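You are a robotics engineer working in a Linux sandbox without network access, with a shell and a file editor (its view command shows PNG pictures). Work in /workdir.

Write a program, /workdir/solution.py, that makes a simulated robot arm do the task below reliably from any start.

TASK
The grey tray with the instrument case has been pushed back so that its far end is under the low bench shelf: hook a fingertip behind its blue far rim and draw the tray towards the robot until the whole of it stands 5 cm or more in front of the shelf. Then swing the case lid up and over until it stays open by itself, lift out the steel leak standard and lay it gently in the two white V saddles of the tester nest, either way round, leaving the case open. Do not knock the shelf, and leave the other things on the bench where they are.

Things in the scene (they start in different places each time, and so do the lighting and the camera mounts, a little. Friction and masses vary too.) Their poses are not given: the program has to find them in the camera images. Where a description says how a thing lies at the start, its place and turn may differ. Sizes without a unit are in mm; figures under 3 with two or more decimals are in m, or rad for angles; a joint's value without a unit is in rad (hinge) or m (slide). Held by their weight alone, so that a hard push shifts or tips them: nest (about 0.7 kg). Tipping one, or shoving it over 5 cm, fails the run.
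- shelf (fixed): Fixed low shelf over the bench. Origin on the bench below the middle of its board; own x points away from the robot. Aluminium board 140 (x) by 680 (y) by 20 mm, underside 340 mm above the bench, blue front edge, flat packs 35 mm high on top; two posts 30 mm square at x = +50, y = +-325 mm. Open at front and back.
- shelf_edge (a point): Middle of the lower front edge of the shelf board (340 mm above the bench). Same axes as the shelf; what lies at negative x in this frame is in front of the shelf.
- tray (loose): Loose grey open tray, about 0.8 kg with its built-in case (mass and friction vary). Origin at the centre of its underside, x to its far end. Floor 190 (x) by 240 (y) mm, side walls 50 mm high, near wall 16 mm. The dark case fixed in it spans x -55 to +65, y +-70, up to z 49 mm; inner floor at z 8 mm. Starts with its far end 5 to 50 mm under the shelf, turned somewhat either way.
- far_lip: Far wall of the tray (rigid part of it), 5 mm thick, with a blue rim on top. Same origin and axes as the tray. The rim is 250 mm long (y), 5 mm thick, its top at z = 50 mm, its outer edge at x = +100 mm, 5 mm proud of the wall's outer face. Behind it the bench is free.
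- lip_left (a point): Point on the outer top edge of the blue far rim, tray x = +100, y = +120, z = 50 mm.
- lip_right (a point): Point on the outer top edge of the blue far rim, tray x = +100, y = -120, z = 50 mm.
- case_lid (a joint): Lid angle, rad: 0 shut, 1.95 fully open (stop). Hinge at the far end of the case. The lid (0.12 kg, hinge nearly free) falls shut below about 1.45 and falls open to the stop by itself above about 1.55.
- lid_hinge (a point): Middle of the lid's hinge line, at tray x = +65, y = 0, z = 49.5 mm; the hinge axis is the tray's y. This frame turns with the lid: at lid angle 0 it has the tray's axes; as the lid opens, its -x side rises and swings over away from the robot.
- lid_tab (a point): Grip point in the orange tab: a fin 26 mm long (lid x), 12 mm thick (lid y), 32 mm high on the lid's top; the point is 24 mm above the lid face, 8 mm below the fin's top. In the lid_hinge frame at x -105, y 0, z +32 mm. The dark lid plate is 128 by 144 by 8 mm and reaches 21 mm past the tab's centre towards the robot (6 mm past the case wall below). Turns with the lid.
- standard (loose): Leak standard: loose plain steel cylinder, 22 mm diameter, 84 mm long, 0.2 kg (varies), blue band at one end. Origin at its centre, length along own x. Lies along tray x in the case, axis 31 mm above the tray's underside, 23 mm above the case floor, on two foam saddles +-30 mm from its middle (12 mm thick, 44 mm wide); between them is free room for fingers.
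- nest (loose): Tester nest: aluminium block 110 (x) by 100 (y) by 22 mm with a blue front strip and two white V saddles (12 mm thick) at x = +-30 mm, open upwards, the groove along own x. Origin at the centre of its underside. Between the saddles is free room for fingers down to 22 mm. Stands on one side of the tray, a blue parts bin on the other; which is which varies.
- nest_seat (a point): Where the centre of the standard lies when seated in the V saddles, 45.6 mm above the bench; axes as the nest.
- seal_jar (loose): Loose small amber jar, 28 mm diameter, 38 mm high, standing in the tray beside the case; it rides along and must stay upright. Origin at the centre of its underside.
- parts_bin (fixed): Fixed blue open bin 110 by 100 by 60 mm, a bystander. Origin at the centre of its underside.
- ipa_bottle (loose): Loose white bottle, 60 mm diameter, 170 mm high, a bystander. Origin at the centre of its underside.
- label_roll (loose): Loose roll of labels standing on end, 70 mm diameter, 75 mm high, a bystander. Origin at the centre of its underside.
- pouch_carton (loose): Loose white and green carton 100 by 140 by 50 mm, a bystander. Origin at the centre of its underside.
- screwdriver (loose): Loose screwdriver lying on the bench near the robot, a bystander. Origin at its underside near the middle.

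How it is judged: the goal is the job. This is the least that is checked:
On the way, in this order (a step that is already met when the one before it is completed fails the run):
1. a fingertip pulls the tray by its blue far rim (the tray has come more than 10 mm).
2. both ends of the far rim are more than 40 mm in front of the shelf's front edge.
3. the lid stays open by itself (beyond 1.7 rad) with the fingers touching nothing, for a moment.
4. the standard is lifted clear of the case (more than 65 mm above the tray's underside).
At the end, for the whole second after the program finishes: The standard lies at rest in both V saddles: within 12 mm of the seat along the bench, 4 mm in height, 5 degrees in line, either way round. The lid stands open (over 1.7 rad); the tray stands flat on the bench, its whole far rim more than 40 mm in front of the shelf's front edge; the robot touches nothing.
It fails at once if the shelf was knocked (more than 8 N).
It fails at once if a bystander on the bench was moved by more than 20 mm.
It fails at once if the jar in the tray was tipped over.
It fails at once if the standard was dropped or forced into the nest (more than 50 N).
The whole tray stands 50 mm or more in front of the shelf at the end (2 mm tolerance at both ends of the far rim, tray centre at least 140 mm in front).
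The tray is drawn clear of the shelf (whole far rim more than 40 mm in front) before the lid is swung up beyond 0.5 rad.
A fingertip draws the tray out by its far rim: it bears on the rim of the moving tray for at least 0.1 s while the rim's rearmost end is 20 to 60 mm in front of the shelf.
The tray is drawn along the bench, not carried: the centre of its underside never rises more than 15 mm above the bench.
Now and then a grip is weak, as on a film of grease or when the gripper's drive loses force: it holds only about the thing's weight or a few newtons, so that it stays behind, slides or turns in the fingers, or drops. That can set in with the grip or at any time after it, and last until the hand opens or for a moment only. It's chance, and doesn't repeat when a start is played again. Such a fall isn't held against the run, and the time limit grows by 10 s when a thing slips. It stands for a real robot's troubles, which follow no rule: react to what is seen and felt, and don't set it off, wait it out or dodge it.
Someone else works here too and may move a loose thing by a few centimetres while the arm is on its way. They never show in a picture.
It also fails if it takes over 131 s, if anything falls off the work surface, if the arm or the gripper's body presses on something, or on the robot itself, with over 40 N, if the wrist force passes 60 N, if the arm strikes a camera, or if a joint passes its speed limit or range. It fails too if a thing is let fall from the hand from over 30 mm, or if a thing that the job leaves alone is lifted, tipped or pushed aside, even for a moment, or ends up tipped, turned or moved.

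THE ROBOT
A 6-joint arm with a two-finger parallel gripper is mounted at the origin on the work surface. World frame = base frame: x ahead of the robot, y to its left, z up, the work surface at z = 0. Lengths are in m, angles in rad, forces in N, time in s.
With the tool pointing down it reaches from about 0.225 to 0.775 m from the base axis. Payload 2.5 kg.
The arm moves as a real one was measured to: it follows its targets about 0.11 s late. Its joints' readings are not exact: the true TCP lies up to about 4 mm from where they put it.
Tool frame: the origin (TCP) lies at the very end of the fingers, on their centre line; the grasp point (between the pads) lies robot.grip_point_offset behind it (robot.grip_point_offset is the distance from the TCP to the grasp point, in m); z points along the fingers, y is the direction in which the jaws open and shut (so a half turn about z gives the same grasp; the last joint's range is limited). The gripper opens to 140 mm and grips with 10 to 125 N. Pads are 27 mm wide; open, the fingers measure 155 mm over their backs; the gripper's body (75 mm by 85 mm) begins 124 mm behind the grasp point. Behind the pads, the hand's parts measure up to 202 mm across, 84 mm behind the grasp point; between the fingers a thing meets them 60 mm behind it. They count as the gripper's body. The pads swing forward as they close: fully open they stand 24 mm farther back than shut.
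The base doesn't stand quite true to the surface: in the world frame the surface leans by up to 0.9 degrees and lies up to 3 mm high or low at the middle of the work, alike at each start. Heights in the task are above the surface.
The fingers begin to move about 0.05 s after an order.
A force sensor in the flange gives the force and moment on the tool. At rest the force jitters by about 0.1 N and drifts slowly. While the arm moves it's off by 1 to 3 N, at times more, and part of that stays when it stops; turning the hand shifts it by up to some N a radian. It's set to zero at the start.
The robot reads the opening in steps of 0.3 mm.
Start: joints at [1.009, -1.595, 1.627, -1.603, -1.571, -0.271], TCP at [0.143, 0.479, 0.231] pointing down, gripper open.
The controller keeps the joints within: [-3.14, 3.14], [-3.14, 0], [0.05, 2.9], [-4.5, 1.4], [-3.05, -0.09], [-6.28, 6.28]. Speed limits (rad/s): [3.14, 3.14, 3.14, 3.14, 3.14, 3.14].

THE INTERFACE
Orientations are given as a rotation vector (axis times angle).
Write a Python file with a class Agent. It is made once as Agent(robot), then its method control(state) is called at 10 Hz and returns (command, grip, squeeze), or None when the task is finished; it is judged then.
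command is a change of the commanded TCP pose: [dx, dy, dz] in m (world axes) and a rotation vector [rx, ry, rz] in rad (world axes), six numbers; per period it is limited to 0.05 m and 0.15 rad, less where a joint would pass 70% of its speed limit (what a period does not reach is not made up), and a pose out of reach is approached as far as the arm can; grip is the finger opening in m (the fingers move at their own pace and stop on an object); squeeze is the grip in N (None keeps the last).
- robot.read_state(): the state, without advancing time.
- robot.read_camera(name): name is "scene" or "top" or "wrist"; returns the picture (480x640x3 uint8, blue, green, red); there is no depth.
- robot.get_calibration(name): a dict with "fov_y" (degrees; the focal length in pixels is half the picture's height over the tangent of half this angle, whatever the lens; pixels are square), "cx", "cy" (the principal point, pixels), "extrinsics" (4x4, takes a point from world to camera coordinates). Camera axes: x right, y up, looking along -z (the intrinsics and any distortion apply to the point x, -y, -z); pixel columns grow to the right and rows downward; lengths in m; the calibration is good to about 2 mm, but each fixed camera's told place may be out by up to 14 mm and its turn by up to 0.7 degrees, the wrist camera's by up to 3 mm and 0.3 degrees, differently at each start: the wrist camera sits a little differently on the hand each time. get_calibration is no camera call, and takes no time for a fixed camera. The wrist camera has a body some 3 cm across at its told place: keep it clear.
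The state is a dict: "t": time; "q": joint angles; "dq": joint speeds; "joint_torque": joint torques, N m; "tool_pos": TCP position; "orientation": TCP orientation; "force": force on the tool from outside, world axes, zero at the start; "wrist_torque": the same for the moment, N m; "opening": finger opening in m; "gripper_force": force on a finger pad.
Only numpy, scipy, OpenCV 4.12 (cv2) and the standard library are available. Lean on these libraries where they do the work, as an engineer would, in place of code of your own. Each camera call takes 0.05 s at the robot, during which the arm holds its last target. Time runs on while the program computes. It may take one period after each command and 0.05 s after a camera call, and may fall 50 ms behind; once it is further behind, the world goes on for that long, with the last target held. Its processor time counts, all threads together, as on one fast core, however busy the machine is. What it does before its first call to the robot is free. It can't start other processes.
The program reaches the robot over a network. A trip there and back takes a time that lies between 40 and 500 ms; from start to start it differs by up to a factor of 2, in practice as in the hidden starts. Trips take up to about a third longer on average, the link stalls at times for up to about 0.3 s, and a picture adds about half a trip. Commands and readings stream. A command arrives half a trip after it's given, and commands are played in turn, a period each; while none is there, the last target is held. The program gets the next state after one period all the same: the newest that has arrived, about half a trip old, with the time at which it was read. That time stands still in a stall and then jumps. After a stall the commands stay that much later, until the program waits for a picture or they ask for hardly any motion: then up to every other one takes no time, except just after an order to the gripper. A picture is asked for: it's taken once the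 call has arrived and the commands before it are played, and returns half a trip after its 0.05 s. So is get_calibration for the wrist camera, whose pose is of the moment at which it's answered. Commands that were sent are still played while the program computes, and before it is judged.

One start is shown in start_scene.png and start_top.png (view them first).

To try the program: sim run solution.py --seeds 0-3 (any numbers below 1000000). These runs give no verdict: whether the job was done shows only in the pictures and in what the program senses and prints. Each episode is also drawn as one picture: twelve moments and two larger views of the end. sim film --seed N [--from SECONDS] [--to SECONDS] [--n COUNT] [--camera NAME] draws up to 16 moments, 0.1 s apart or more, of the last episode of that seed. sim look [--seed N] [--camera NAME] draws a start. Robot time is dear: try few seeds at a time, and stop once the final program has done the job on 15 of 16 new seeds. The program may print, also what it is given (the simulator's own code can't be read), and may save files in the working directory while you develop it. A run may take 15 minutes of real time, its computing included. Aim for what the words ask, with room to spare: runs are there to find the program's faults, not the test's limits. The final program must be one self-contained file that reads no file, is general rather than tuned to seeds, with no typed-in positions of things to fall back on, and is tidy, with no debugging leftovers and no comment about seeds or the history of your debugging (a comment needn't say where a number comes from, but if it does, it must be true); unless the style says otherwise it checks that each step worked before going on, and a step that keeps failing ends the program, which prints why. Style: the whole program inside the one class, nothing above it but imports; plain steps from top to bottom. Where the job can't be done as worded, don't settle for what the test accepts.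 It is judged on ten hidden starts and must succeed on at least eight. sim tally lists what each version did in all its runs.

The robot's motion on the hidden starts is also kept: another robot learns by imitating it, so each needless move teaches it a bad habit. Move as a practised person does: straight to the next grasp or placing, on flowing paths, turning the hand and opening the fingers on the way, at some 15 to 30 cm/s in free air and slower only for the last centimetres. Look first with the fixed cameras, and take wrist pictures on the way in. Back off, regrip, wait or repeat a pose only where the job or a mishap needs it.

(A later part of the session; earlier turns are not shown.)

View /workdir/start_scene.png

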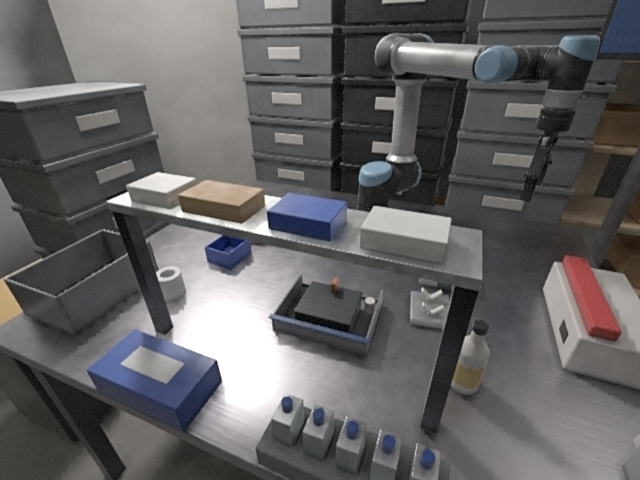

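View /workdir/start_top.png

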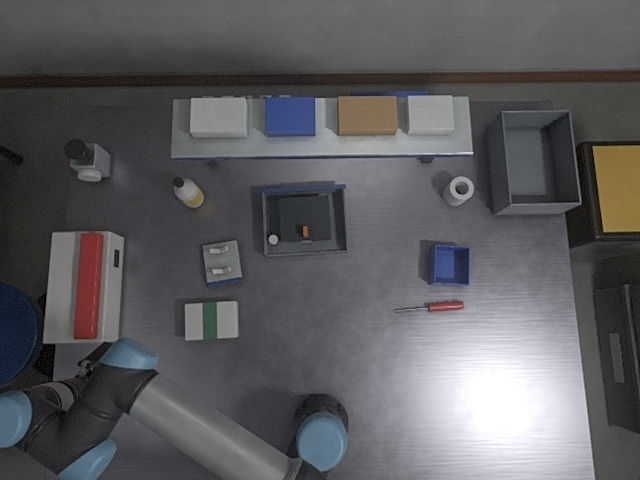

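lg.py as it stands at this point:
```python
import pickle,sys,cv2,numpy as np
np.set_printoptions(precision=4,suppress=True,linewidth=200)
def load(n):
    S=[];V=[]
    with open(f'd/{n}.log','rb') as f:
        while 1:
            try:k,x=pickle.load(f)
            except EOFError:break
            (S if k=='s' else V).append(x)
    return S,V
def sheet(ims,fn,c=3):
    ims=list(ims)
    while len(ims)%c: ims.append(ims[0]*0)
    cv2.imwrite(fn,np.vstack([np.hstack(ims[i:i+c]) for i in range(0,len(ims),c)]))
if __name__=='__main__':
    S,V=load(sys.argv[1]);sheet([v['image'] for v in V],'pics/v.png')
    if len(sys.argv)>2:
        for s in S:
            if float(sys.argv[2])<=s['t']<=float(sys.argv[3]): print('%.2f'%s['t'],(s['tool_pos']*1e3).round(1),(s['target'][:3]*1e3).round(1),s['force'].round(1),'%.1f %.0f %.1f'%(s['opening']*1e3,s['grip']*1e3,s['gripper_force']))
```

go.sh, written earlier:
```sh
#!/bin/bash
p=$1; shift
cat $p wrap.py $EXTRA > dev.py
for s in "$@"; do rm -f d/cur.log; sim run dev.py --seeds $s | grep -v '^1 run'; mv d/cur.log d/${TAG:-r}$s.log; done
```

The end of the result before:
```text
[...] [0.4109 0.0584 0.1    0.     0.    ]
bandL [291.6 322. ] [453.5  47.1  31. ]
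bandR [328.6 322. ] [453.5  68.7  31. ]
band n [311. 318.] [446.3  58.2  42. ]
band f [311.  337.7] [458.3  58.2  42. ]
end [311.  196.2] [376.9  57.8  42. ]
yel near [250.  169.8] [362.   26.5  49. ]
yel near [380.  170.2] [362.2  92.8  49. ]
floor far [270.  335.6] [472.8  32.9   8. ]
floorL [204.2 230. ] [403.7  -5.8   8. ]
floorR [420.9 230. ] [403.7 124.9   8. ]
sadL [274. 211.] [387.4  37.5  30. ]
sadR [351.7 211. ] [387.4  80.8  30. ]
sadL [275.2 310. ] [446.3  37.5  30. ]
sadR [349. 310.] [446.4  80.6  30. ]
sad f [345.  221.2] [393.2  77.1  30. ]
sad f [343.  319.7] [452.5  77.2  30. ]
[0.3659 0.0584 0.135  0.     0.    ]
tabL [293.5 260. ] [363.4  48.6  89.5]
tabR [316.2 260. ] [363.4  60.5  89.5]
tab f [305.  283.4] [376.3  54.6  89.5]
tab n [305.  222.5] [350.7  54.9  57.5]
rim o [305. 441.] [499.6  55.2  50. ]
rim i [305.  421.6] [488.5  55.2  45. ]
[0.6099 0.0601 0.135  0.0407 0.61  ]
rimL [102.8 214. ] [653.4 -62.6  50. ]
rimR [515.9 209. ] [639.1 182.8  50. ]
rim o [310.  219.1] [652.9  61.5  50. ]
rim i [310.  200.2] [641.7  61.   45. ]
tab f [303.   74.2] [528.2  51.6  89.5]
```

```bash
cd /workdir; cat > solution.py <<'E'
import cv2
import numpy as np
from scipy.ndimage import gaussian_filter1d, map_coordinates
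from scipy.optimize import least_squares
from scipy.spatial.transform import Rotation


class Agent:
    """Draws the tray out, opens the case and lays the leak standard in the nest.

    A thing's frame is [x, y, z, yaw]. A hand pose adds a tilt, which points the fingers away
    from the robot. At yaw 0 the jaws open along y and the wrist camera is on the robot's side
    of the hand, away from the shelf. The steps are generators that yield one command a period.
    """

    PERIOD = 0.1
    TRIES = 3
    FAST, BRISK, SLOW, CREEP = 0.26, 0.16, 0.06, 0.004  # m/s
    TURN_RATE = 0.9  # rad/s

    HOOK_TILT = 0.63  # keeps the wrist in front of the shelf while the fingertips are under it
    RIM_GOAL = 0.115  # rim to shelf: room for the upright hand behind the open lid
    RIM_ENOUGH = 0.09
    LID_RELEASE = 1.85  # rad, well past the balance point and short of the stop
    GRASP_DEPTH = 0.012  # fingertips below the standard's axis
    BAND_X = 0.037  # middle of the blue band along the standard
    SEAT_Z = 0.0456

    # Colours, as weights on blue, green and red.
    BLUE, ORANGE, RED, YELLOW, GREEN = (1, 0, -1), (-1, 0, 1), (0, -1, 1), (-1, 1, 0), (0, 1, -1)

    def __init__(self, robot):
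        self.robot = robot
        self.state = None
        self.target = None  # commanded hand pose
        self.grip, self.squeeze = 0.14, 20
        self.camera_mount = self.wrist_calibration = None
        self.shelf = self.tray = self.nest = self.lane = None
        self.steps = self.job()

    def control(self, state):
        self.state = state
        try:
            return next(self.steps, None)
        except RuntimeError as reason:
            print(f"Stopped: {reason}.")
            return None

    # ---------------------------------------------------------------- the job

    def job(self):
        self.survey()
        yield from self.draw_tray()
        view = yield from self.open_lid()
        yield from self.transfer_standard(view)
        print("Done: the standard lies in the nest.")

    def survey(self):
        """Finds the shelf, the tray, the nest and a free lane for the tray in the top picture."""
        hand = self.hand_matrix()
        self.target = np.r_[hand[:3, 3], np.arctan2(-hand[1, 0], -hand[0, 0]), 0]
        self.wrist_calibration = self.robot.get_calibration("wrist")
        self.camera_mount = np.linalg.inv(self.wrist_calibration["extrinsics"] @ hand)

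        view = self.look("top")
        self.shelf = self.find_shelf(view)

        def on_bench(blob):
            return self.local(self.shelf, blob)[0] < 0.075 and np.hypot(*blob[:2]) < 0.78

        def across(blob):
            return on_bench(blob) and abs(blob[3]) < 0.8

        rim = self.find_blob(view, self.BLUE, 0.05, (0.25, 0.02), across)
        strip = self.find_blob(view, self.BLUE, 0.02, (0.10, 0.016), across)
        if rim is None or strip is None:
            raise RuntimeError("the top camera does not show both the tray and the nest")
        self.tray = self.at(rim, -0.093, 0, -0.05)[:4]
        self.nest = self.at(strip, 0.061, 0, -0.02)[:4]

        # The nest, the bin, the carton (by its band) and the screwdriver (by its handle).
        obstacles = [(self.nest, 0.07),
                     (self.find_blob(view, self.BLUE, 0.045, (0.12, 0.115), on_bench), 0.075),
                     (self.find_blob(view, self.GREEN, 0.05, (0.10, 0.04), on_bench), 0.085),
                     (self.find_blob(view, self.RED, 0.012, (0.10, 0.025), on_bench), 0.14)]
        spans = [(thing[1], radius + 0.155) for thing, radius in obstacles
                 if thing is not None and abs(thing[1] - self.tray[1]) > 0.15]
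        self.lane = (max([y + r for y, r in spans if y < self.tray[1]], default=-np.inf),
                     min([y - r for y, r in spans if y > self.tray[1]], default=np.inf))

    def draw_tray(self):
        """Hooks the rim with both fingertips, a little apart so that the tray cannot slew."""
        for _ in range(self.TRIES):
            self.grip = 0.07
            tilt = self.HOOK_TILT
            yield from self.move((self.at(self.tray, 0.04, 0, 0.135, tilt), self.FAST))
            self.tray = self.observe(self.tray_by_rim, "the tray's rim")

            # A tray that stands deeper under the shelf needs a flatter hand.
            tilt += 2.5 * max(0, -self.rim_clearance() - 0.05)
            goal = self.at(self.shelf, -self.RIM_GOAL - 0.1, self.local(self.shelf, self.tray)[1], 0)
            goal[1:3] = np.clip(goal[1], *sorted(self.lane)), self.tray[2]
            # The fingers rise a little as they pull, so that they do not wedge the tray down.
            yield from self.move((self.at(self.tray, 0.125, 0, 0.070, tilt), self.BRISK),
                                 (self.at(self.tray, 0.137, 0, 0.036, tilt), 0.08),
                                 (self.at(self.tray, 0.122, 0, 0.036, tilt), self.SLOW),
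                                 (self.at(goal, 0.122, 0, 0.041, tilt), 0.13))
            self.grip = 0.05
            yield from self.move((self.at(goal, 0.122, 0, 0.085, tilt), self.BRISK),
                                 (self.at(goal, 0.060, 0, 0.130, 0.6 * tilt), self.FAST),
                                 (self.above_tab(goal), self.FAST))
            self.tray = goal[:4]
            self.tray = self.observe(self.tray_by_tab, "the lid's tab")
            if self.rim_clearance() > self.RIM_ENOUGH:
                return
            print("The tray is not clear of the shelf yet.")
        raise RuntimeError("the tray does not come clear of the shelf")

    def open_lid(self):
        """Swings the lid over by its tab and returns a wrist view of the open case."""
        for _ in range(self.TRIES):
            grasp = self.tab_pose(0)
            yield from self.move((self.at(grasp, 0, 0, 0.02), self.BRISK), (grasp, 0.08))
            held = yield from self.close_on(0.012, squeeze=10)
            if held:
                arc = [(self.tab_pose(a), 0.14) for a in np.linspace(0.1, self.LID_RELEASE, 15)]
                held = yield from self.move(*arc, unless=self.hand_empty)
            yield from self.release(0.05)

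            lid_side = self.local(self.tray, self.target)[0]
            if held or lid_side > 0.065:
                yield from self.move((self.at(self.tray, lid_side - 0.005, 0, 0.195), self.BRISK),
                                     (self.at(self.tray, 0.065, 0, 0.200), self.FAST),
                                     (self.at(self.tray, 0.020, 0, 0.165), self.FAST),
                                     (self.at(self.tray, 0.005, 0, 0.105), self.BRISK))
                view = self.look("wrist")
                if self.case_is_open(view):
                    return view
            print("The lid slipped from the fingers.")
            yield from self.move((self.above_tab(self.tray), self.BRISK))
            self.tray = self.observe(self.tray_by_tab, "the lid's tab")
        raise RuntimeError("the lid does not stay open")

    def transfer_standard(self, view):
        """Takes the standard to the nest, and takes it up again wherever it slips."""
        standard = self.observe(self.standard_in_case, "the standard in the case", view)
        self.tray = self.at(standard, -0.005, 0, -0.031)[:4]
        for _ in range(self.TRIES + 1):
            if (yield from self.pick(standard)) and (yield from self.carry()):
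                yield from self.lay_down()
            else:
                print("The standard slipped from the fingers.")
            standard = yield from self.seek_standard()
            if self.is_seated(standard):
                return
        raise RuntimeError("the standard does not come to lie in the saddles")

    def pick(self, standard):
        grasp = self.at(standard, 0, 0, -self.GRASP_DEPTH)
        yield from self.move((self.at(grasp, 0, 0, 0.03), self.BRISK), (grasp, 0.08))
        return (yield from self.close_on(0.022, squeeze=20))

    def carry(self):
        """Lifts the standard and takes it past the open lid to just above the nest."""
        lifted = self.target.copy()
        lifted[2] = self.tray[2] + 0.09
        side = np.sign(self.local(self.tray, self.nest)[1])
        legs = [(lifted, self.BRISK)]
        if side * self.local(self.tray, lifted)[1] < 0.08:
            legs.append((self.at(self.tray, 0.015, 0.11 * side, 0.11), self.FAST))
        legs.append((self.at(self.nest, 0, 0, 0.085), self.FAST))
        return (yield from self.move(*legs, unless=self.hand_empty))

    def lay_down(self):
        """Lowers the standard until the saddles are felt, lets go and lifts the hand clear."""
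        view = self.look("wrist")
        self.nest = self.observe(self.nest_by_strip, "the nest", view)
        band = self.find_band(view, self.target[2] + self.GRASP_DEPTH, self.target, 0.06)
        print("held", band is not None and (self.local(self.target, band), band[4:]))
        seat = self.at(self.nest, 0, 0, self.SEAT_Z - self.GRASP_DEPTH)
        hanging = self.state["force"][2]

        def touching():
            return self.state["force"][2] > hanging + 2.5

        yield from self.move((self.at(seat, 0, 0, 0.02), self.BRISK), (self.at(seat, 0, 0, 0.006), self.SLOW),
                             (self.at(seat, 0, 0, -0.008), self.CREEP), unless=touching)
        print("touch", self.state["tool_pos"][2] - seat[2])
        yield from self.release(0.05)
        yield from self.move((self.at(seat, 0, 0, 0.075), self.BRISK))

    def seek_standard(self):
        view = self.look("wrist")
        yield from ()
        return self.find_standard(view, self.nest[2] + self.SEAT_Z, self.nest, 0.1)

    def is_seated(self, standard):
        print("seated", self.local(self.nest, standard), standard[3] - self.nest[3])
        return True

    def rim_clearance(self):
        """How far the rearmost end of the rim stands in front of the shelf."""
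        ends = [self.at(self.tray, 0.1, y, 0) for y in (-0.125, 0.125)]
        return -max(self.local(self.shelf, end)[0] for end in ends)

    def above_tab(self, tray):
        return self.at(tray, -0.04, 0, 0.13)

    def tab_pose(self, angle):
        """The upright hand holding the tab, which pivots in the pads near its top front corner."""
        x, z = -0.115, 0.038
        c, s = np.cos(angle), np.sin(angle)
        pivot = self.at(self.tray, 0.065 + c * x + s * z, 0, 0.0495 - s * x + c * z)
        return self.at(pivot, 0.005, 0, -0.018)

    # ---------------------------------------------------------------- moving

    def move(self, *legs, unless=None):
        """Flows through (pose, speed) legs with rounded corners. False if `unless` cut it short."""
        poses, times = [self.target], [0.0]
        for pose, speed in legs:
            step = pose - poses[-1]
            times.append(times[-1] + max(np.linalg.norm(step[:3]) / speed,
                                         np.linalg.norm(step[3:]) / self.TURN_RATE, 1e-3))
            poses.append(pose)
        ticks = self.PERIOD * np.arange(-3, np.ceil(times[-1] / self.PERIOD) + 5)
        window = np.array([1, 3, 4, 3, 1]) / 12
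        path = [np.convolve(np.interp(ticks, times, axis), window, "valid") for axis in zip(*poses)]
        for pose in np.transpose(path):
            if unless is not None and unless():
                return False
            yield self.command(pose)
        return True

    def command(self, pose):
        old, new = (Rotation.from_euler("ZY", [p[3], np.pi - p[4]]) for p in (self.target, pose))
        change = np.r_[pose[:3] - self.target[:3], (new * old.inv()).as_rotvec()]
        self.target = pose
        return change, self.grip, self.squeeze

    def close_on(self, width, squeeze):
        """Closes the fingers. True if they stop on something of about this width."""
        self.grip, self.squeeze = 0.0, squeeze
        for _ in range(20):
            yield self.command(self.target)
            if self.hand_empty():
                break
            if self.state["gripper_force"] > 1 and abs(self.state["opening"] - width) < 0.004:
                return True
        return abs(self.state["opening"] - width) < 0.004

    def release(self, opening):
        self.grip = opening
        for _ in range(2):
            yield self.command(self.target)

    def hand_empty(self):
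        return self.state["opening"] < 0.006

    # ---------------------------------------------------------------- finding the things

    def observe(self, finder, what, view=None):
        """Runs a finder on a wrist view, with fresh pictures if it finds nothing."""
        for _ in range(self.TRIES):
            found = finder(view or self.look("wrist"))
            if found is not None:
                return found
            view = None
        raise RuntimeError(f"the wrist camera does not show {what}")

    def find_shelf(self, view):
        """The shelf's front edge is the longest thin blue line in the top picture."""
        thin = cv2.morphologyEx(self.tint(view, self.BLUE), cv2.MORPH_TOPHAT, np.ones((9, 1))) > 0.04
        lines = cv2.HoughLines(thin.astype(np.uint8), 1, np.pi / 720, 150)
        if lines is None:
            raise RuntimeError("the top camera does not show the shelf's edge")
        rho, theta = lines[0, 0]
        pixels = np.argwhere(thin)[:, ::-1]
        pixels = pixels[abs(pixels @ [np.cos(theta), np.sin(theta)] - rho) < 3]
        return self.rectangle(self.on_plane(view, pixels, 0.35))[:4]

    def tray_by_rim(self, view):
        """The tray from a view of its whole rim, whose known length also gives the height."""
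        rim = self.find_blob(view, self.BLUE, self.tray[2] + 0.05, (0.25, 0.015),
                             self.near(self.at(self.tray, 0.093, 0, 0), 0.1))
        if rim is None:
            return None
        outline = [(0.090, -0.125, 0.05), (0.1, -0.125, 0.05), (0.1, 0.125, 0.05), (0.090, 0.125, 0.05)]
        return self.fit_outlines(view, self.at(rim, -0.094, 0, -0.05), [(self.BLUE, outline)], 0.02)

    def tray_by_tab(self, view):
        """The tray from above: by the tab, and by the rim where it shows between the fingers."""
        tab = self.find_blob(view, self.ORANGE, self.tray[2] + 0.08, (0.034, 0.012),
                             self.near(self.above_tab(self.tray), 0.2))
        if tab is None:
            return None
        rim = self.find_blob(view, self.BLUE, self.tray[2] + 0.05, (0.10, 0.014),
                             self.near(self.at(np.r_[tab[:3], self.tray[3]], 0.135, 0, 0), 0.06))
        tab[3] = self.tray[3] if rim is None else rim[3]
        top = [(-0.053, -0.006, 0.0895), (-0.027, -0.006, 0.0895),
               (-0.027, 0.006, 0.0895), (-0.053, 0.006, 0.0895)]
        outlines = [(self.ORANGE, top)]
        guess = self.at(tab, 0.042, 0, -0.08)
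        if rim is None:
            return guess[:4]
        y = self.local(guess, rim)[1]
        outlines.append((self.BLUE, [(0.1, y - 0.045, 0.05), (0.1, y + 0.045, 0.05)]))
        return self.fit_outlines(view, guess, outlines, 0.0005)

    def nest_by_strip(self, view):
        """The nest from its blue front strip, whose known length also gives the height."""
        strip = self.find_blob(view, self.BLUE, self.nest[2] + 0.022, (0.10, 0.012),
                               self.near(self.at(self.nest, -0.061, 0, 0), 0.1))
        if strip is None:
            return None
        outline = [(-0.066, -0.05, 0.022), (-0.055, -0.05, 0.022), (-0.055, 0.05, 0.022), (-0.066, 0.05, 0.022)]
        return self.fit_outlines(view, self.at(strip, 0.061, 0, -0.022), [(self.BLUE, outline)], 0.02)

    def case_is_open(self, view):
        """With the lid open, the case's yellow lining shows."""
        floor = [self.at(self.tray, x, y, 0.008)[:3]
                 for x in np.linspace(-0.04, 0.05, 10) for y in np.linspace(-0.06, 0.06, 13)]
        return np.mean(self.sample(self.tint(view, self.YELLOW), self.project(view, floor)) > 0.15) > 0.2

    def standard_in_case(self, view):
        return self.find_standard(view, self.tray[2] + 0.031, self.tray, 0.1)

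    def find_band(self, view, axis_z, around, radius):
        """The point of the standard's axis that lies inside its blue band."""
        return self.find_blob(view, self.BLUE, axis_z + 0.008, (0.022, 0.012), self.near(around, radius),
                              levels=(0.14, 0.2, 0.26))

    def find_standard(self, view, axis_z, around, radius):
        """The lying standard: from its band, the steel's streaks of light run along its axis."""
        band = self.find_band(view, axis_z, around, radius)
        if band is None:
            return None
        shade = np.log(cv2.GaussianBlur(view["image"][..., 0].astype(np.float32), (0, 0), 1) + 20)
        x, y = np.meshgrid(np.linspace(0.01, 0.074, 17), np.linspace(-0.013, 0.013, 27), indexing="ij")
        skin = np.stack([x, y, np.sqrt(np.maximum(0.011 ** 2 - y ** 2, 0))], axis=-1)

        def streaks(yaw):
            points = self.to_world(np.r_[band[:2], axis_z, yaw], skin)
            slopes = np.diff(self.sample(shade, self.project(view, points)), axis=1)
            low, high = np.percentile(slopes, [25, 75], axis=0)
            return np.sum(np.maximum(low, 0) + np.maximum(-high, 0))

        yaws = band[3] + np.radians(np.r_[-30:31, 150:211])
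        standard = self.at(np.r_[band[:2], axis_z, max(yaws, key=streaks)], self.BAND_X, 0, 0)[:4]
        standard[3] = np.arctan(np.tan(standard[3]))
        return standard

    # ---------------------------------------------------------------- pictures

    def look(self, camera):
        """A picture with its camera's pose (x right, y down, z ahead) and intrinsics."""
        image = self.robot.read_camera(camera)
        self.state = self.robot.read_state()
        if camera == "wrist":
            calibration, pose = self.wrist_calibration, self.hand_matrix() @ self.camera_mount
        else:
            calibration = self.robot.get_calibration(camera)
            pose = np.linalg.inv(calibration["extrinsics"])
        return {"image": image, "pose": pose @ np.diag([1, -1, -1, 1]),
                "focal": len(image) / 2 / np.tan(np.radians(calibration["fov_y"]) / 2),
                "centre": np.array([calibration["cx"], calibration["cy"]])}

    @staticmethod
    def tint(view, colour):
        """How much each pixel leans to a colour, whatever the light's strength and cast."""
        image = cv2.GaussianBlur(view["image"].astype(np.float32), (0, 0), 0.7)
        weights = np.float32([colour])
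        tint = cv2.transform(image, weights) / (cv2.transform(image, abs(weights)) + 20)
        return tint - np.median(tint[::8, ::8])

    def find_blob(self, view, colour, z, size, accept, levels=(0.055, 0.09, 0.14, 0.2)):
        """The accepted patch of a colour at height z that best matches a length and width."""
        tint = self.tint(view, colour)
        best, least = None, 1.0
        for level in levels:
            count, labels, stats, _ = cv2.connectedComponentsWithStats((tint > level).astype(np.uint8))
            for label in range(1, count):
                left, top, width, height, area = stats[label]
                if not 12 <= area <= 15000:
                    continue
                patch = labels[top:top + height, left:left + width] == label
                blob = self.rectangle(self.on_plane(view, np.argwhere(patch)[:, ::-1] + (left, top), z))
                misfit = np.linalg.norm((blob[4:] / size - 1) / (0.3, 0.8))
                if misfit < least and accept(blob):
                    best, least = blob, misfit
        return best

    def fit_outlines(self, view, guess, outlines, height_doubt):
        """Refines a frame until its coloured outlines, anticlockwise from above, meet the picture's."""
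        guess = guess[:4]
        offsets = np.arange(-12, 12.1, 0.25)
        points, normals, found = [], [], []
        for colour, corners in outlines:
            chroma = cv2.transform(view["image"].astype(np.float32), np.float32([colour]))
            for start, end in zip(corners, corners[1:]):
                edge = np.linspace(start, end, 16)[2:-2]
                pixels = self.project(view, self.to_world(guess, edge))
                du, dv = pixels[-1] - pixels[0]
                outward = np.array([-dv, du]) / np.hypot(du, dv)
                profiles = self.sample(chroma, pixels[:, None] + offsets[:, None] * outward)
                steepest = gaussian_filter1d(profiles, 5, order=1).argmin(axis=1)
                points.extend(edge)
                normals.extend([outward] * len(edge))
                found.extend(pixels + offsets[steepest, None] * outward)
        points, normals, found = np.array(points), np.array(normals), np.array(found)

        def misfit(frame):
            gaps = np.sum((self.project(view, self.to_world(frame, points)) - found) * normals, axis=1)
            return np.r_[gaps, (frame[2] - guess[2]) / height_doubt]

        fit = least_squares(misfit, guess, loss="soft_l1", x_scale=[1, 1, 1, 10])
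        return fit.x if np.median(abs(fit.fun)) < 1.5 else None

    @staticmethod
    def sample(picture, pixels):
        return map_coordinates(picture, [pixels[..., 1], pixels[..., 0]], order=1, mode="nearest")

    # ---------------------------------------------------------------- geometry

    @staticmethod
    def project(view, points):
        rays = (np.asarray(points) - view["pose"][:3, 3]) @ view["pose"][:3, :3]
        return view["centre"] + view["focal"] * rays[..., :2] / rays[..., 2:]

    @staticmethod
    def on_plane(view, pixels, z):
        """Where the rays through these pixels reach height z."""
        rays = np.c_[(pixels - view["centre"]) / view["focal"], np.ones(len(pixels))] @ view["pose"][:3, :3].T
        eye = view["pose"][:3, 3]
        return eye + rays * (z - eye[2]) / rays[:, 2:]

    @staticmethod
    def rectangle(points):
        """[x, y, z, yaw of the short side, length, width] of the rectangle that the points fill."""
        spread, axes = np.linalg.eigh(np.cov(points[:, :2].T))
        yaw = np.arctan(np.tan(np.arctan2(axes[1, 0], axes[0, 0])))
        return np.r_[points.mean(axis=0), yaw, np.sqrt(12 * abs(spread[::-1]))]

    @staticmethod
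    def near(place, radius):
        return lambda blob: np.linalg.norm(blob[:2] - place[:2]) < radius

    @staticmethod
    def to_world(frame, points):
        c, s = np.cos(frame[3]), np.sin(frame[3])
        return frame[:3] + np.asarray(points) @ [[c, s, 0], [-s, c, 0], [0, 0, 1]]

    @staticmethod
    def local(frame, point):
        return Rotation.from_euler("z", -frame[3]).apply(point[:3] - frame[:3])

    def at(self, frame, x, y, z, tilt=0.0):
        """The hand pose at a point of a frame, turned as the frame is."""
        return np.r_[self.to_world(frame, (x, y, z)), frame[3], tilt]

    def hand_matrix(self):
        hand = np.eye(4)
        hand[:3, :3] = Rotation.from_rotvec(self.state["orientation"]).as_matrix()
        hand[:3, 3] = self.state["tool_pos"]
        return hand
E
cat >> wrap.py <<'E'
    def survey(self):
        np.set_printoptions(precision=4,suppress=True)
        super().survey(); print('shelf',self.shelf,'tray',self.tray,'nest',self.nest,'lane',np.array(self.lane))
    def observe(self,f,*a,**k):
        r=super().observe(f,*a,**k); print('%.1f'%self.state['t'],f.__name__,r,'prior',(self.nest if 'nest' in f.__name__ else self.tray)); return r
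E
cat > dbl.py <<'E'
_B2=Agent
class Agent(_B2):
    def look(self,n):
        a=super().look(n)
        if n=='wrist':
            b=super().look(n); a=b
        return a
E
EXTRA=dbl.py ./go.sh solution.py 1; python3 lg.py r1 10 100
```

View /workdir/pics/v.png

```text
seed 1: ran (26.66 s, 0.07 s of it while the program computed)
  peaks (forces smoothed over 0.04 s; joint_speed as a share of its limit): {'wrist_N': 6.09, 'joint_speed': 0.59}
  printed:
    shelf [ 0.6498 -0.02    0.35   -0.0086] tray [ 0.5744  0.0239  0.     -0.0287] nest [ 0.4376  0.2943  0.     -0.1486] lane [-0.0455  0.0693]
    4.8 tray_by_rim [ 0.5898  0.0075 -0.0047 -0.0352] prior [ 0.5744  0.0239  0.     -0.0287]
    10.4 tray_by_tab [ 0.4358  0.0073 -0.0047 -0.005 ] prior [ 0.435   0.0088 -0.0047 -0.0086]
    16.9 standard_in_case [ 0.4447  0.008   0.0263 -0.0099] prior [ 0.4358  0.0073 -0.0047 -0.005 ]
    21.7 nest_by_strip [ 0.452   0.2719 -0.0059 -0.1732] prior [ 0.4376  0.2943  0.     -0.1486]
    held (array([ 0.0369, -0.0042,  0.02  ]), array([0.0207, 0.0134]))
    touch 0.006923908144177388
    seated [ 0.002  -0.0033  0.0456] -0.009252853089954743
    Done: the standard lies in the nest.
seed 1 drawn, picture: /workdir/pics/film_14_1.png
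10.49 [395.    9.1 125.3] [394.3   8.9 118.7] [-0.6  5.9 -0.2] 49.8 50 0.0
10.57 [395.    9.1 125.3] [393.3   8.5 108.4] [-0.3  5.9 -0.2] 49.8 50 0.0
10.60 [395.    9.1 125.3] [392.1   8.   95.4] [-0.2  5.7 -0. ] 49.8 50 0.0
10.78 [395.    9.1 125. ] [391.2   7.7  83.3] [-0.3  5.9  0.1] 49.8 50 0.0
10.86 [394.9   9.  123.5] [390.9   7.6  74.2] [0.4 6.7 1. ] 49.8 50 0.0
10.99 [394.4   8.8 118.5] [390.8   7.5  68.4] [0.9 6.  1.3] 49.8 50 0.0
11.07 [393.9   8.6 113.2] [390.8   7.5  65.6] [-0.3  6.3 -0.1] 49.8 50 0.0
11.17 [393.3   8.3 105.9] [390.8   7.5  64.8] [0.6 5.5 1.6] 49.8 50 0.0
11.27 [392.2   8.   94.5] [390.8   7.5  64.8] [ 0.5  6.  -0. ] 49.8 50 0.0
11.39 [391.2   7.7  80.7] [390.8   7.5  64.8] [ 1.   5.8 -0.4] 49.8 0 0.0
11.44 [390.9   7.6  76.3] [390.8   7.5  64.8] [-0.1  4.9 -0.7] 49.8 0 0.0
11.54 [390.7   7.6  69.9] [390.8   7.5  64.8] [-0.3  5.9 -0.1] 49.8 0 0.0
11.68 [390.7   7.5  65.9] [390.8   7.5  64.8] [ 0.2  5.4 -0.4] 49.8 0 0.0
11.77 [390.7   7.5  65. ] [390.8   7.5  64.8] [ 0.3  5.9 -0.3] 38.0 0 0.0
11.87 [390.8   8.1  64.8] [391.2   7.5  65.9] [ 0.3 12.4  1.8] 13.2 0 1.9
11.97 [390.9   7.6  64.9] [393.1   7.5  70.1] [0.2 6.4 1.1] 11.5 0 11.7
12.08 [390.9   7.6  64.9] [397.1   7.5  78.5] [0.5 6.  1.2] 11.5 0 11.7
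12.19 [390.9   7.6  64.9] [403.4   7.5  89.6] [0.4 6.4 1.3] 11.5 0 11.7
12.28 [390.9   7.6  65. ] [411.3   7.4 101. ] [ 1.  6. -1.] 11.5 0 11.5
12.38 [391.1   7.7  65.7] [420.6   7.4 111.4] [ 0.5  5.5 -2.6] 11.5 0 11.3
12.47 [392.2   7.7  68.8] [430.9   7.3 120.6] [-2.   6.3 -2.4] 11.5 0 10.6
12.58 [395.5   7.6  75.6] [442.3   7.3 128.6] [-0.9  7.6 -0.8] 11.5 0 10.2
12.69 [399.1   7.6  82.6] [454.5   7.2 135.2] [-3.   6.2 -1.6] 11.5 0 10.2
12.78 [404.5   7.6  91.3] [467.3   7.1 140.4] [-2.6  5.6 -1.4] 11.5 0 10.1
12.85 [410.5   7.5  99.6] [480.7   7.1 144.1] [-1.7  6.3 -1.3] 11.5 0 10.2
12.96 [420.4   7.3 110.8] [494.4   7.  146.2] [-1.4  5.6 -0.2] 11.5 0 10.2
13.09 [434.4   7.2 122.9] [508.3   6.9 146.7] [-1.5  6.3 -1.8] 11.5 0 10.1
13.19 [446.    7.1 130.5] [522.1   6.9 145.7] [-2.4  4.9 -1.1] 11.5 0 10.1
13.29 [458.4   7.  136.6] [535.7   6.8 143. ] [-1.   5.4 -1.3] 11.5 0 10.0
13.39 [471.4   7.  141.3] [548.9   6.7 138.8] [-1.9  5.5 -1.8] 11.5 0 10.0
13.49 [484.9   6.9 144.5] [560.6   6.7 133.9] [-2.7  4.6 -1.2] 11.5 0 9.9
13.59 [498.6   6.9 146.1] [568.9   6.6 129.7] [-2.   3.8 -1.9] 11.5 0 9.9
13.68 [511.3   6.8 146.2] [573.    6.6 127.5] [-1.3  4.7 -1.3] 11.5 0 9.9
13.76 [521.6   6.8 145.2] [574.    6.6 126.9] [-1.1  5.3 -0.8] 11.5 0 9.8
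13.86 [535.2   6.7 142.6] [574.    6.6 126.9] [-1.8  5.8 -2. ] 11.5 50 9.8
13.97 [550.2   6.7 137.8] [574.    6.6 126.9] [-1.7  6.  -0.4] 11.5 50 9.7
14.09 [562.5   6.7 132.3] [573.9   6.6 128.2] [-1.6  6.3 -0.9] 11.5 50 9.7
14.19 [569.2   6.7 128.8] [573.5   6.6 133.5] [-0.6  5.7 -0.2] 11.5 50 9.7
14.28 [572.3   6.7 127.2] [572.6   6.6 144.1] [-2.4  6.1 -1. ] 11.5 50 9.7
14.38 [573.6   6.6 126.8] [571.4   6.6 158.7] [-0.5  6.2  0.3] 25.8 50 0.0
14.40 [573.8   6.6 126.8] [568.    6.6 173.4] [-0.6  6.1  0.1] 31.9 50 0.0
14.50 [574.    6.6 126.8] [558.3   6.7 184.6] [-0.8  6.4 -0.5] 49.8 50 0.0
14.68 [573.7   6.6 129.6] [540.6   6.8 190.5] [ 0.4  6.4 -0.8] 49.8 50 0.0
14.79 [573.    6.6 137.4] [517.7   6.9 190.3] [ 1.   5.5 -0.7] 49.8 50 0.0
14.89 [572.2   6.6 149.2] [494.5   7.  183.9] [ 0.8  5.7 -0.8] 49.8 50 0.1
14.99 [570.1   6.6 163.4] [475.    7.1 172.2] [1.  5.6 0.5] 49.8 50 0.0
15.07 [565.6   6.6 174.6] [460.8   7.2 157.3] [1.7 5.7 0.5] 49.8 50 0.0
15.18 [553.1   6.6 185.3] [452.2   7.2 141.7] [ 1.   5.9 -0.6] 49.8 50 0.0
15.28 [536.2   6.6 189.7] [447.3   7.2 126.6] [ 0.2  7.1 -0.1] 49.8 50 0.0
15.36 [517.9   6.7 189.2] [444.1   7.3 113.6] [1.5 5.2 1.2] 49.8 50 0.0
15.46 [495.7   6.8 183.1] [442.    7.3 105. ] [-0.2  5.4  1. ] 49.8 50 0.0
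15.52 [484.    6.9 177.1] [441.    7.3 101.2] [-1.   6.9  1. ] 49.8 50 0.0
15.64 [464.5   7.1 160. ] [440.8   7.3 100.3] [-1.3  5.7 -0.4] 49.8 50 0.0
15.76 [453.5   7.2 142.1] [440.9   7.3  99. ] [-0.1  7.5 -1. ] 49.8 50 0.0
16.98 [440.8   7.3 100.3] [441.2   7.4  93.6] [0.1 6.  0.2] 49.8 50 0.0
17.07 [440.8   7.3 100.3] [442.    7.5  83. ] [0.  5.7 0.2] 49.8 50 0.0
17.18 [440.8   7.3 100.3] [443.    7.7  68.7] [-0.3  6.1  0.5] 49.8 50 0.0
17.30 [440.8   7.3 100.1] [443.9   7.8  54.4] [-0.3  6.1  0.5] 49.8 50 0.0
17.36 [440.9   7.3  99.5] [444.4   7.9  42.4] [0.4 5.7 0.5] 49.8 50 0.0
17.50 [441.5   7.3  93.2] [444.7   8.   32.7] [0.5 6.  0.5] 49.8 50 0.0
17.57 [442.    7.4  86.2] [444.7   8.   24.9] [-0.2  6.5  0.7] 49.8 50 0.0
17.66 [442.8   7.5  75.7] [444.7   8.   19. ] [-0.8  6.2  0.1] 49.8 50 0.0
17.79 [443.6   7.8  57.9] [444.7   8.   15.7] [0.5 6.5 0.3] 49.8 50 0.0
17.90 [444.3   7.9  45.6] [444.7   8.   14.5] [0.7 6.5 0.1] 49.8 50 0.0
17.98 [444.5   7.9  37. ] [444.7   8.   14.3] [-0.6  6.1 -0.5] 49.8 50 0.0
18.10 [444.7   8.   27.1] [444.7   8.   14.3] [1.2 5.9 0.1] 49.8 0 0.0
18.18 [444.7   8.   21.7] [444.7   8.   14.3] [0.5 5.9 0.5] 49.8 0 0.0
18.28 [444.7   8.   17.4] [444.7   8.   14.3] [0.6 6.1 0.7] 49.8 0 0.0
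18.39 [444.6   8.   15. ] [444.7   8.   14.3] [0.5 5.8 0.1] 49.8 0 0.0
18.50 [444.7   8.   14.4] [444.7   8.   14.3] [-0.4  5.8  0.6] 46.1 0 0.0
18.59 [444.7   8.1  14.3] [444.7   8.   14.3] [-0.6  7.6  0.3] 23.4 0 0.0
18.68 [444.8   7.9  14.4] [444.7   8.   15.6] [-0.4  5.8  1.9] 20.7 0 22.4
18.76 [444.8   7.9  14.4] [444.7   8.   21. ] [-0.3  5.5  2.1] 20.7 0 22.4
18.81 [444.8   7.9  14.4] [444.7   8.   31.6] [-0.1  5.8  2. ] 20.7 0 22.4
18.91 [444.8   7.9  14.4] [444.7   8.   46.3] [-0.1  5.7  2. ] 20.7 0 22.4
19.05 [444.8   7.9  14.4] [444.8   9.2  61.8] [-0.1  6.2  2.1] 20.7 0 22.4
19.11 [444.7   8.   14.5] [445.4  14.9  75.2] [-0.2  5.5 -1.6] 20.7 0 22.1
19.27 [444.4   8.1  18.4] [446.8  28.1  85.3] [ 1.2  5.6 -3.6] 20.7 0 22.1
19.38 [444.4   8.1  27.3] [448.8  48.7  92.1] [ 0.9  5.8 -3.6] 20.7 0 22.1
19.48 [444.5   8.1  40.1] [451.2  73.2  97. ] [-0.2  4.8 -3. ] 20.7 0 22.1
19.59 [444.8   9.1  56.2] [453.   98.7 100.5] [-0.4  4.8 -2.3] 20.7 0 22.1
19.70 [445.5  14.2  71.2] [453.4 124.3 102. ] [-1.2  3.4 -1.2] 20.7 0 22.1
19.79 [446.6  24.3  81.3] [452.2 149.9 101.1] [ 1.1  3.1 -1.6] 20.7 0 22.1
19.89 [448.4  42.1  89.3] [449.9 175.6  98.7] [ 0.1  6.  -1.6] 20.7 0 22.1
20.00 [450.8  66.9  95.4] [447.2 201.3  95.7] [-0.   5.6 -2.2] 20.7 0 22.1
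20.07 [452.2  83.5  98.2] [444.5 227.   92.7] [-1.4  5.1 -1.5] 20.7 0 22.1
20.15 [453.2 104.7 100.5] [442.  251.8  89.9] [-0.4  5.7 -1.4] 20.7 0 22.1
20.24 [453.3 128.1 101.4] [439.8 273.   87.5] [ 0.6  6.5 -1.9] 20.7 0 22.1
20.38 [451.2 162.3  99.7] [438.4 286.8  85.9] [ 1.   5.3 -1.8] 20.7 0 22.1
20.48 [448.8 188.   97.1] [437.7 293.   85.2] [ 1.   5.  -2.9] 20.7 0 22.1
20.53 [447.2 203.   95.4] [437.6 294.3  85. ] [ 1.2  6.2 -1.1] 20.7 0 22.1
20.63 [444.6 228.5  92.5] [438.  293.7  83.9] [ 0.   4.4 -2.2] 20.7 0 22.1
21.86 [437.4 294.3  84.8] [439.7 291.   79.6] [ 0.9  5.3 -2.1] 20.7 0 22.1
21.95 [437.4 294.3  84.8] [443.  285.9  71. ] [ 1.2  5.  -2.5] 20.7 0 22.1
22.07 [437.4 294.3  84.8] [447.  279.7  59.9] [ 1.   4.9 -2.2] 20.7 0 22.1
22.15 [437.5 294.2  84.7] [450.1 274.8  49.5] [ 0.9  5.1 -2. ] 20.7 0 22.1
22.27 [438.2 293.3  83.1] [451.6 272.5  41.8] [ 1.5  5.2 -1.1] 20.7 0 22.1
22.38 [440.  290.6  78.6] [452.  271.9  36.9] [ 0.2  5.6 -0.9] 20.7 0 22.1
22.48 [443.1 285.7  70.3] [452.  271.9  34.2] [ 1.4  6.2 -1.2] 20.7 0 22.1
22.49 [443.8 284.8  68.6] [452.  271.9  33.1] [ 0.2  5.4 -0.2] 20.7 0 22.1
22.58 [447.  279.6  59. ] [452.  271.9  32.6] [ 1.6  6.6 -1.1] 20.7 0 22.1
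22.75 [450.8 273.3  43.9] [452.  271.9  32.2] [ 1.6  5.1 -2.6] 20.7 0 22.1
22.85 [451.5 272.1  38.2] [452.  271.9  31.8] [ 1.3  5.7 -2.4] 20.7 0 22.1
22.98 [452.  272.1  34.6] [452.  271.9  31.8] [1.  7.3 0.7] 20.7 50 22.3
23.03 [452.  272.1  33.8] [452.  271.9  31.8] [0.5 7.8 0.7] 20.7 50 22.3
23.16 [452.  272.1  32.9] [452.  271.9  33.1] [0.8 7.6 1.6] 20.7 50 22.3
23.25 [452.  272.1  32.5] [452.  271.9  38.4] [0.8 7.6 1.5] 20.7 50 22.3
23.35 [452.1 272.1  32.1] [452.  271.9  49.1] [0.4 7.6 3. ] 20.7 50 22.4
23.43 [452.  271.9  31.8] [452.  271.9  63.8] [0.6 6.2 0.6] 36.6 50 0.0
23.56 [452.  271.9  31.8] [452.  271.9  79. ] [0.6 6.2 0.6] 49.8 50 0.0
23.68 [451.9 271.9  32.6] [452.  271.9  91.4] [0.6 5.8 0.1] 49.8 50 0.0
23.72 [451.8 271.9  33.6] [452.  271.9  99.1] [ 0.4  5.4 -0.5] 49.8 50 0.0
23.82 [451.8 271.8  38.8] [452.  271.9 102.1] [ 1.   4.6 -0.5] 49.8 50 0.0
23.98 [451.9 271.9  56.5] [452.  271.9 102.7] [ 1.5  6.9 -0.1] 49.8 50 0.0
24.07 [452.1 271.9  71.2] [452.  271.9 102.7] [ 0.3  5.5 -0.2] 49.8 50 0.0
```

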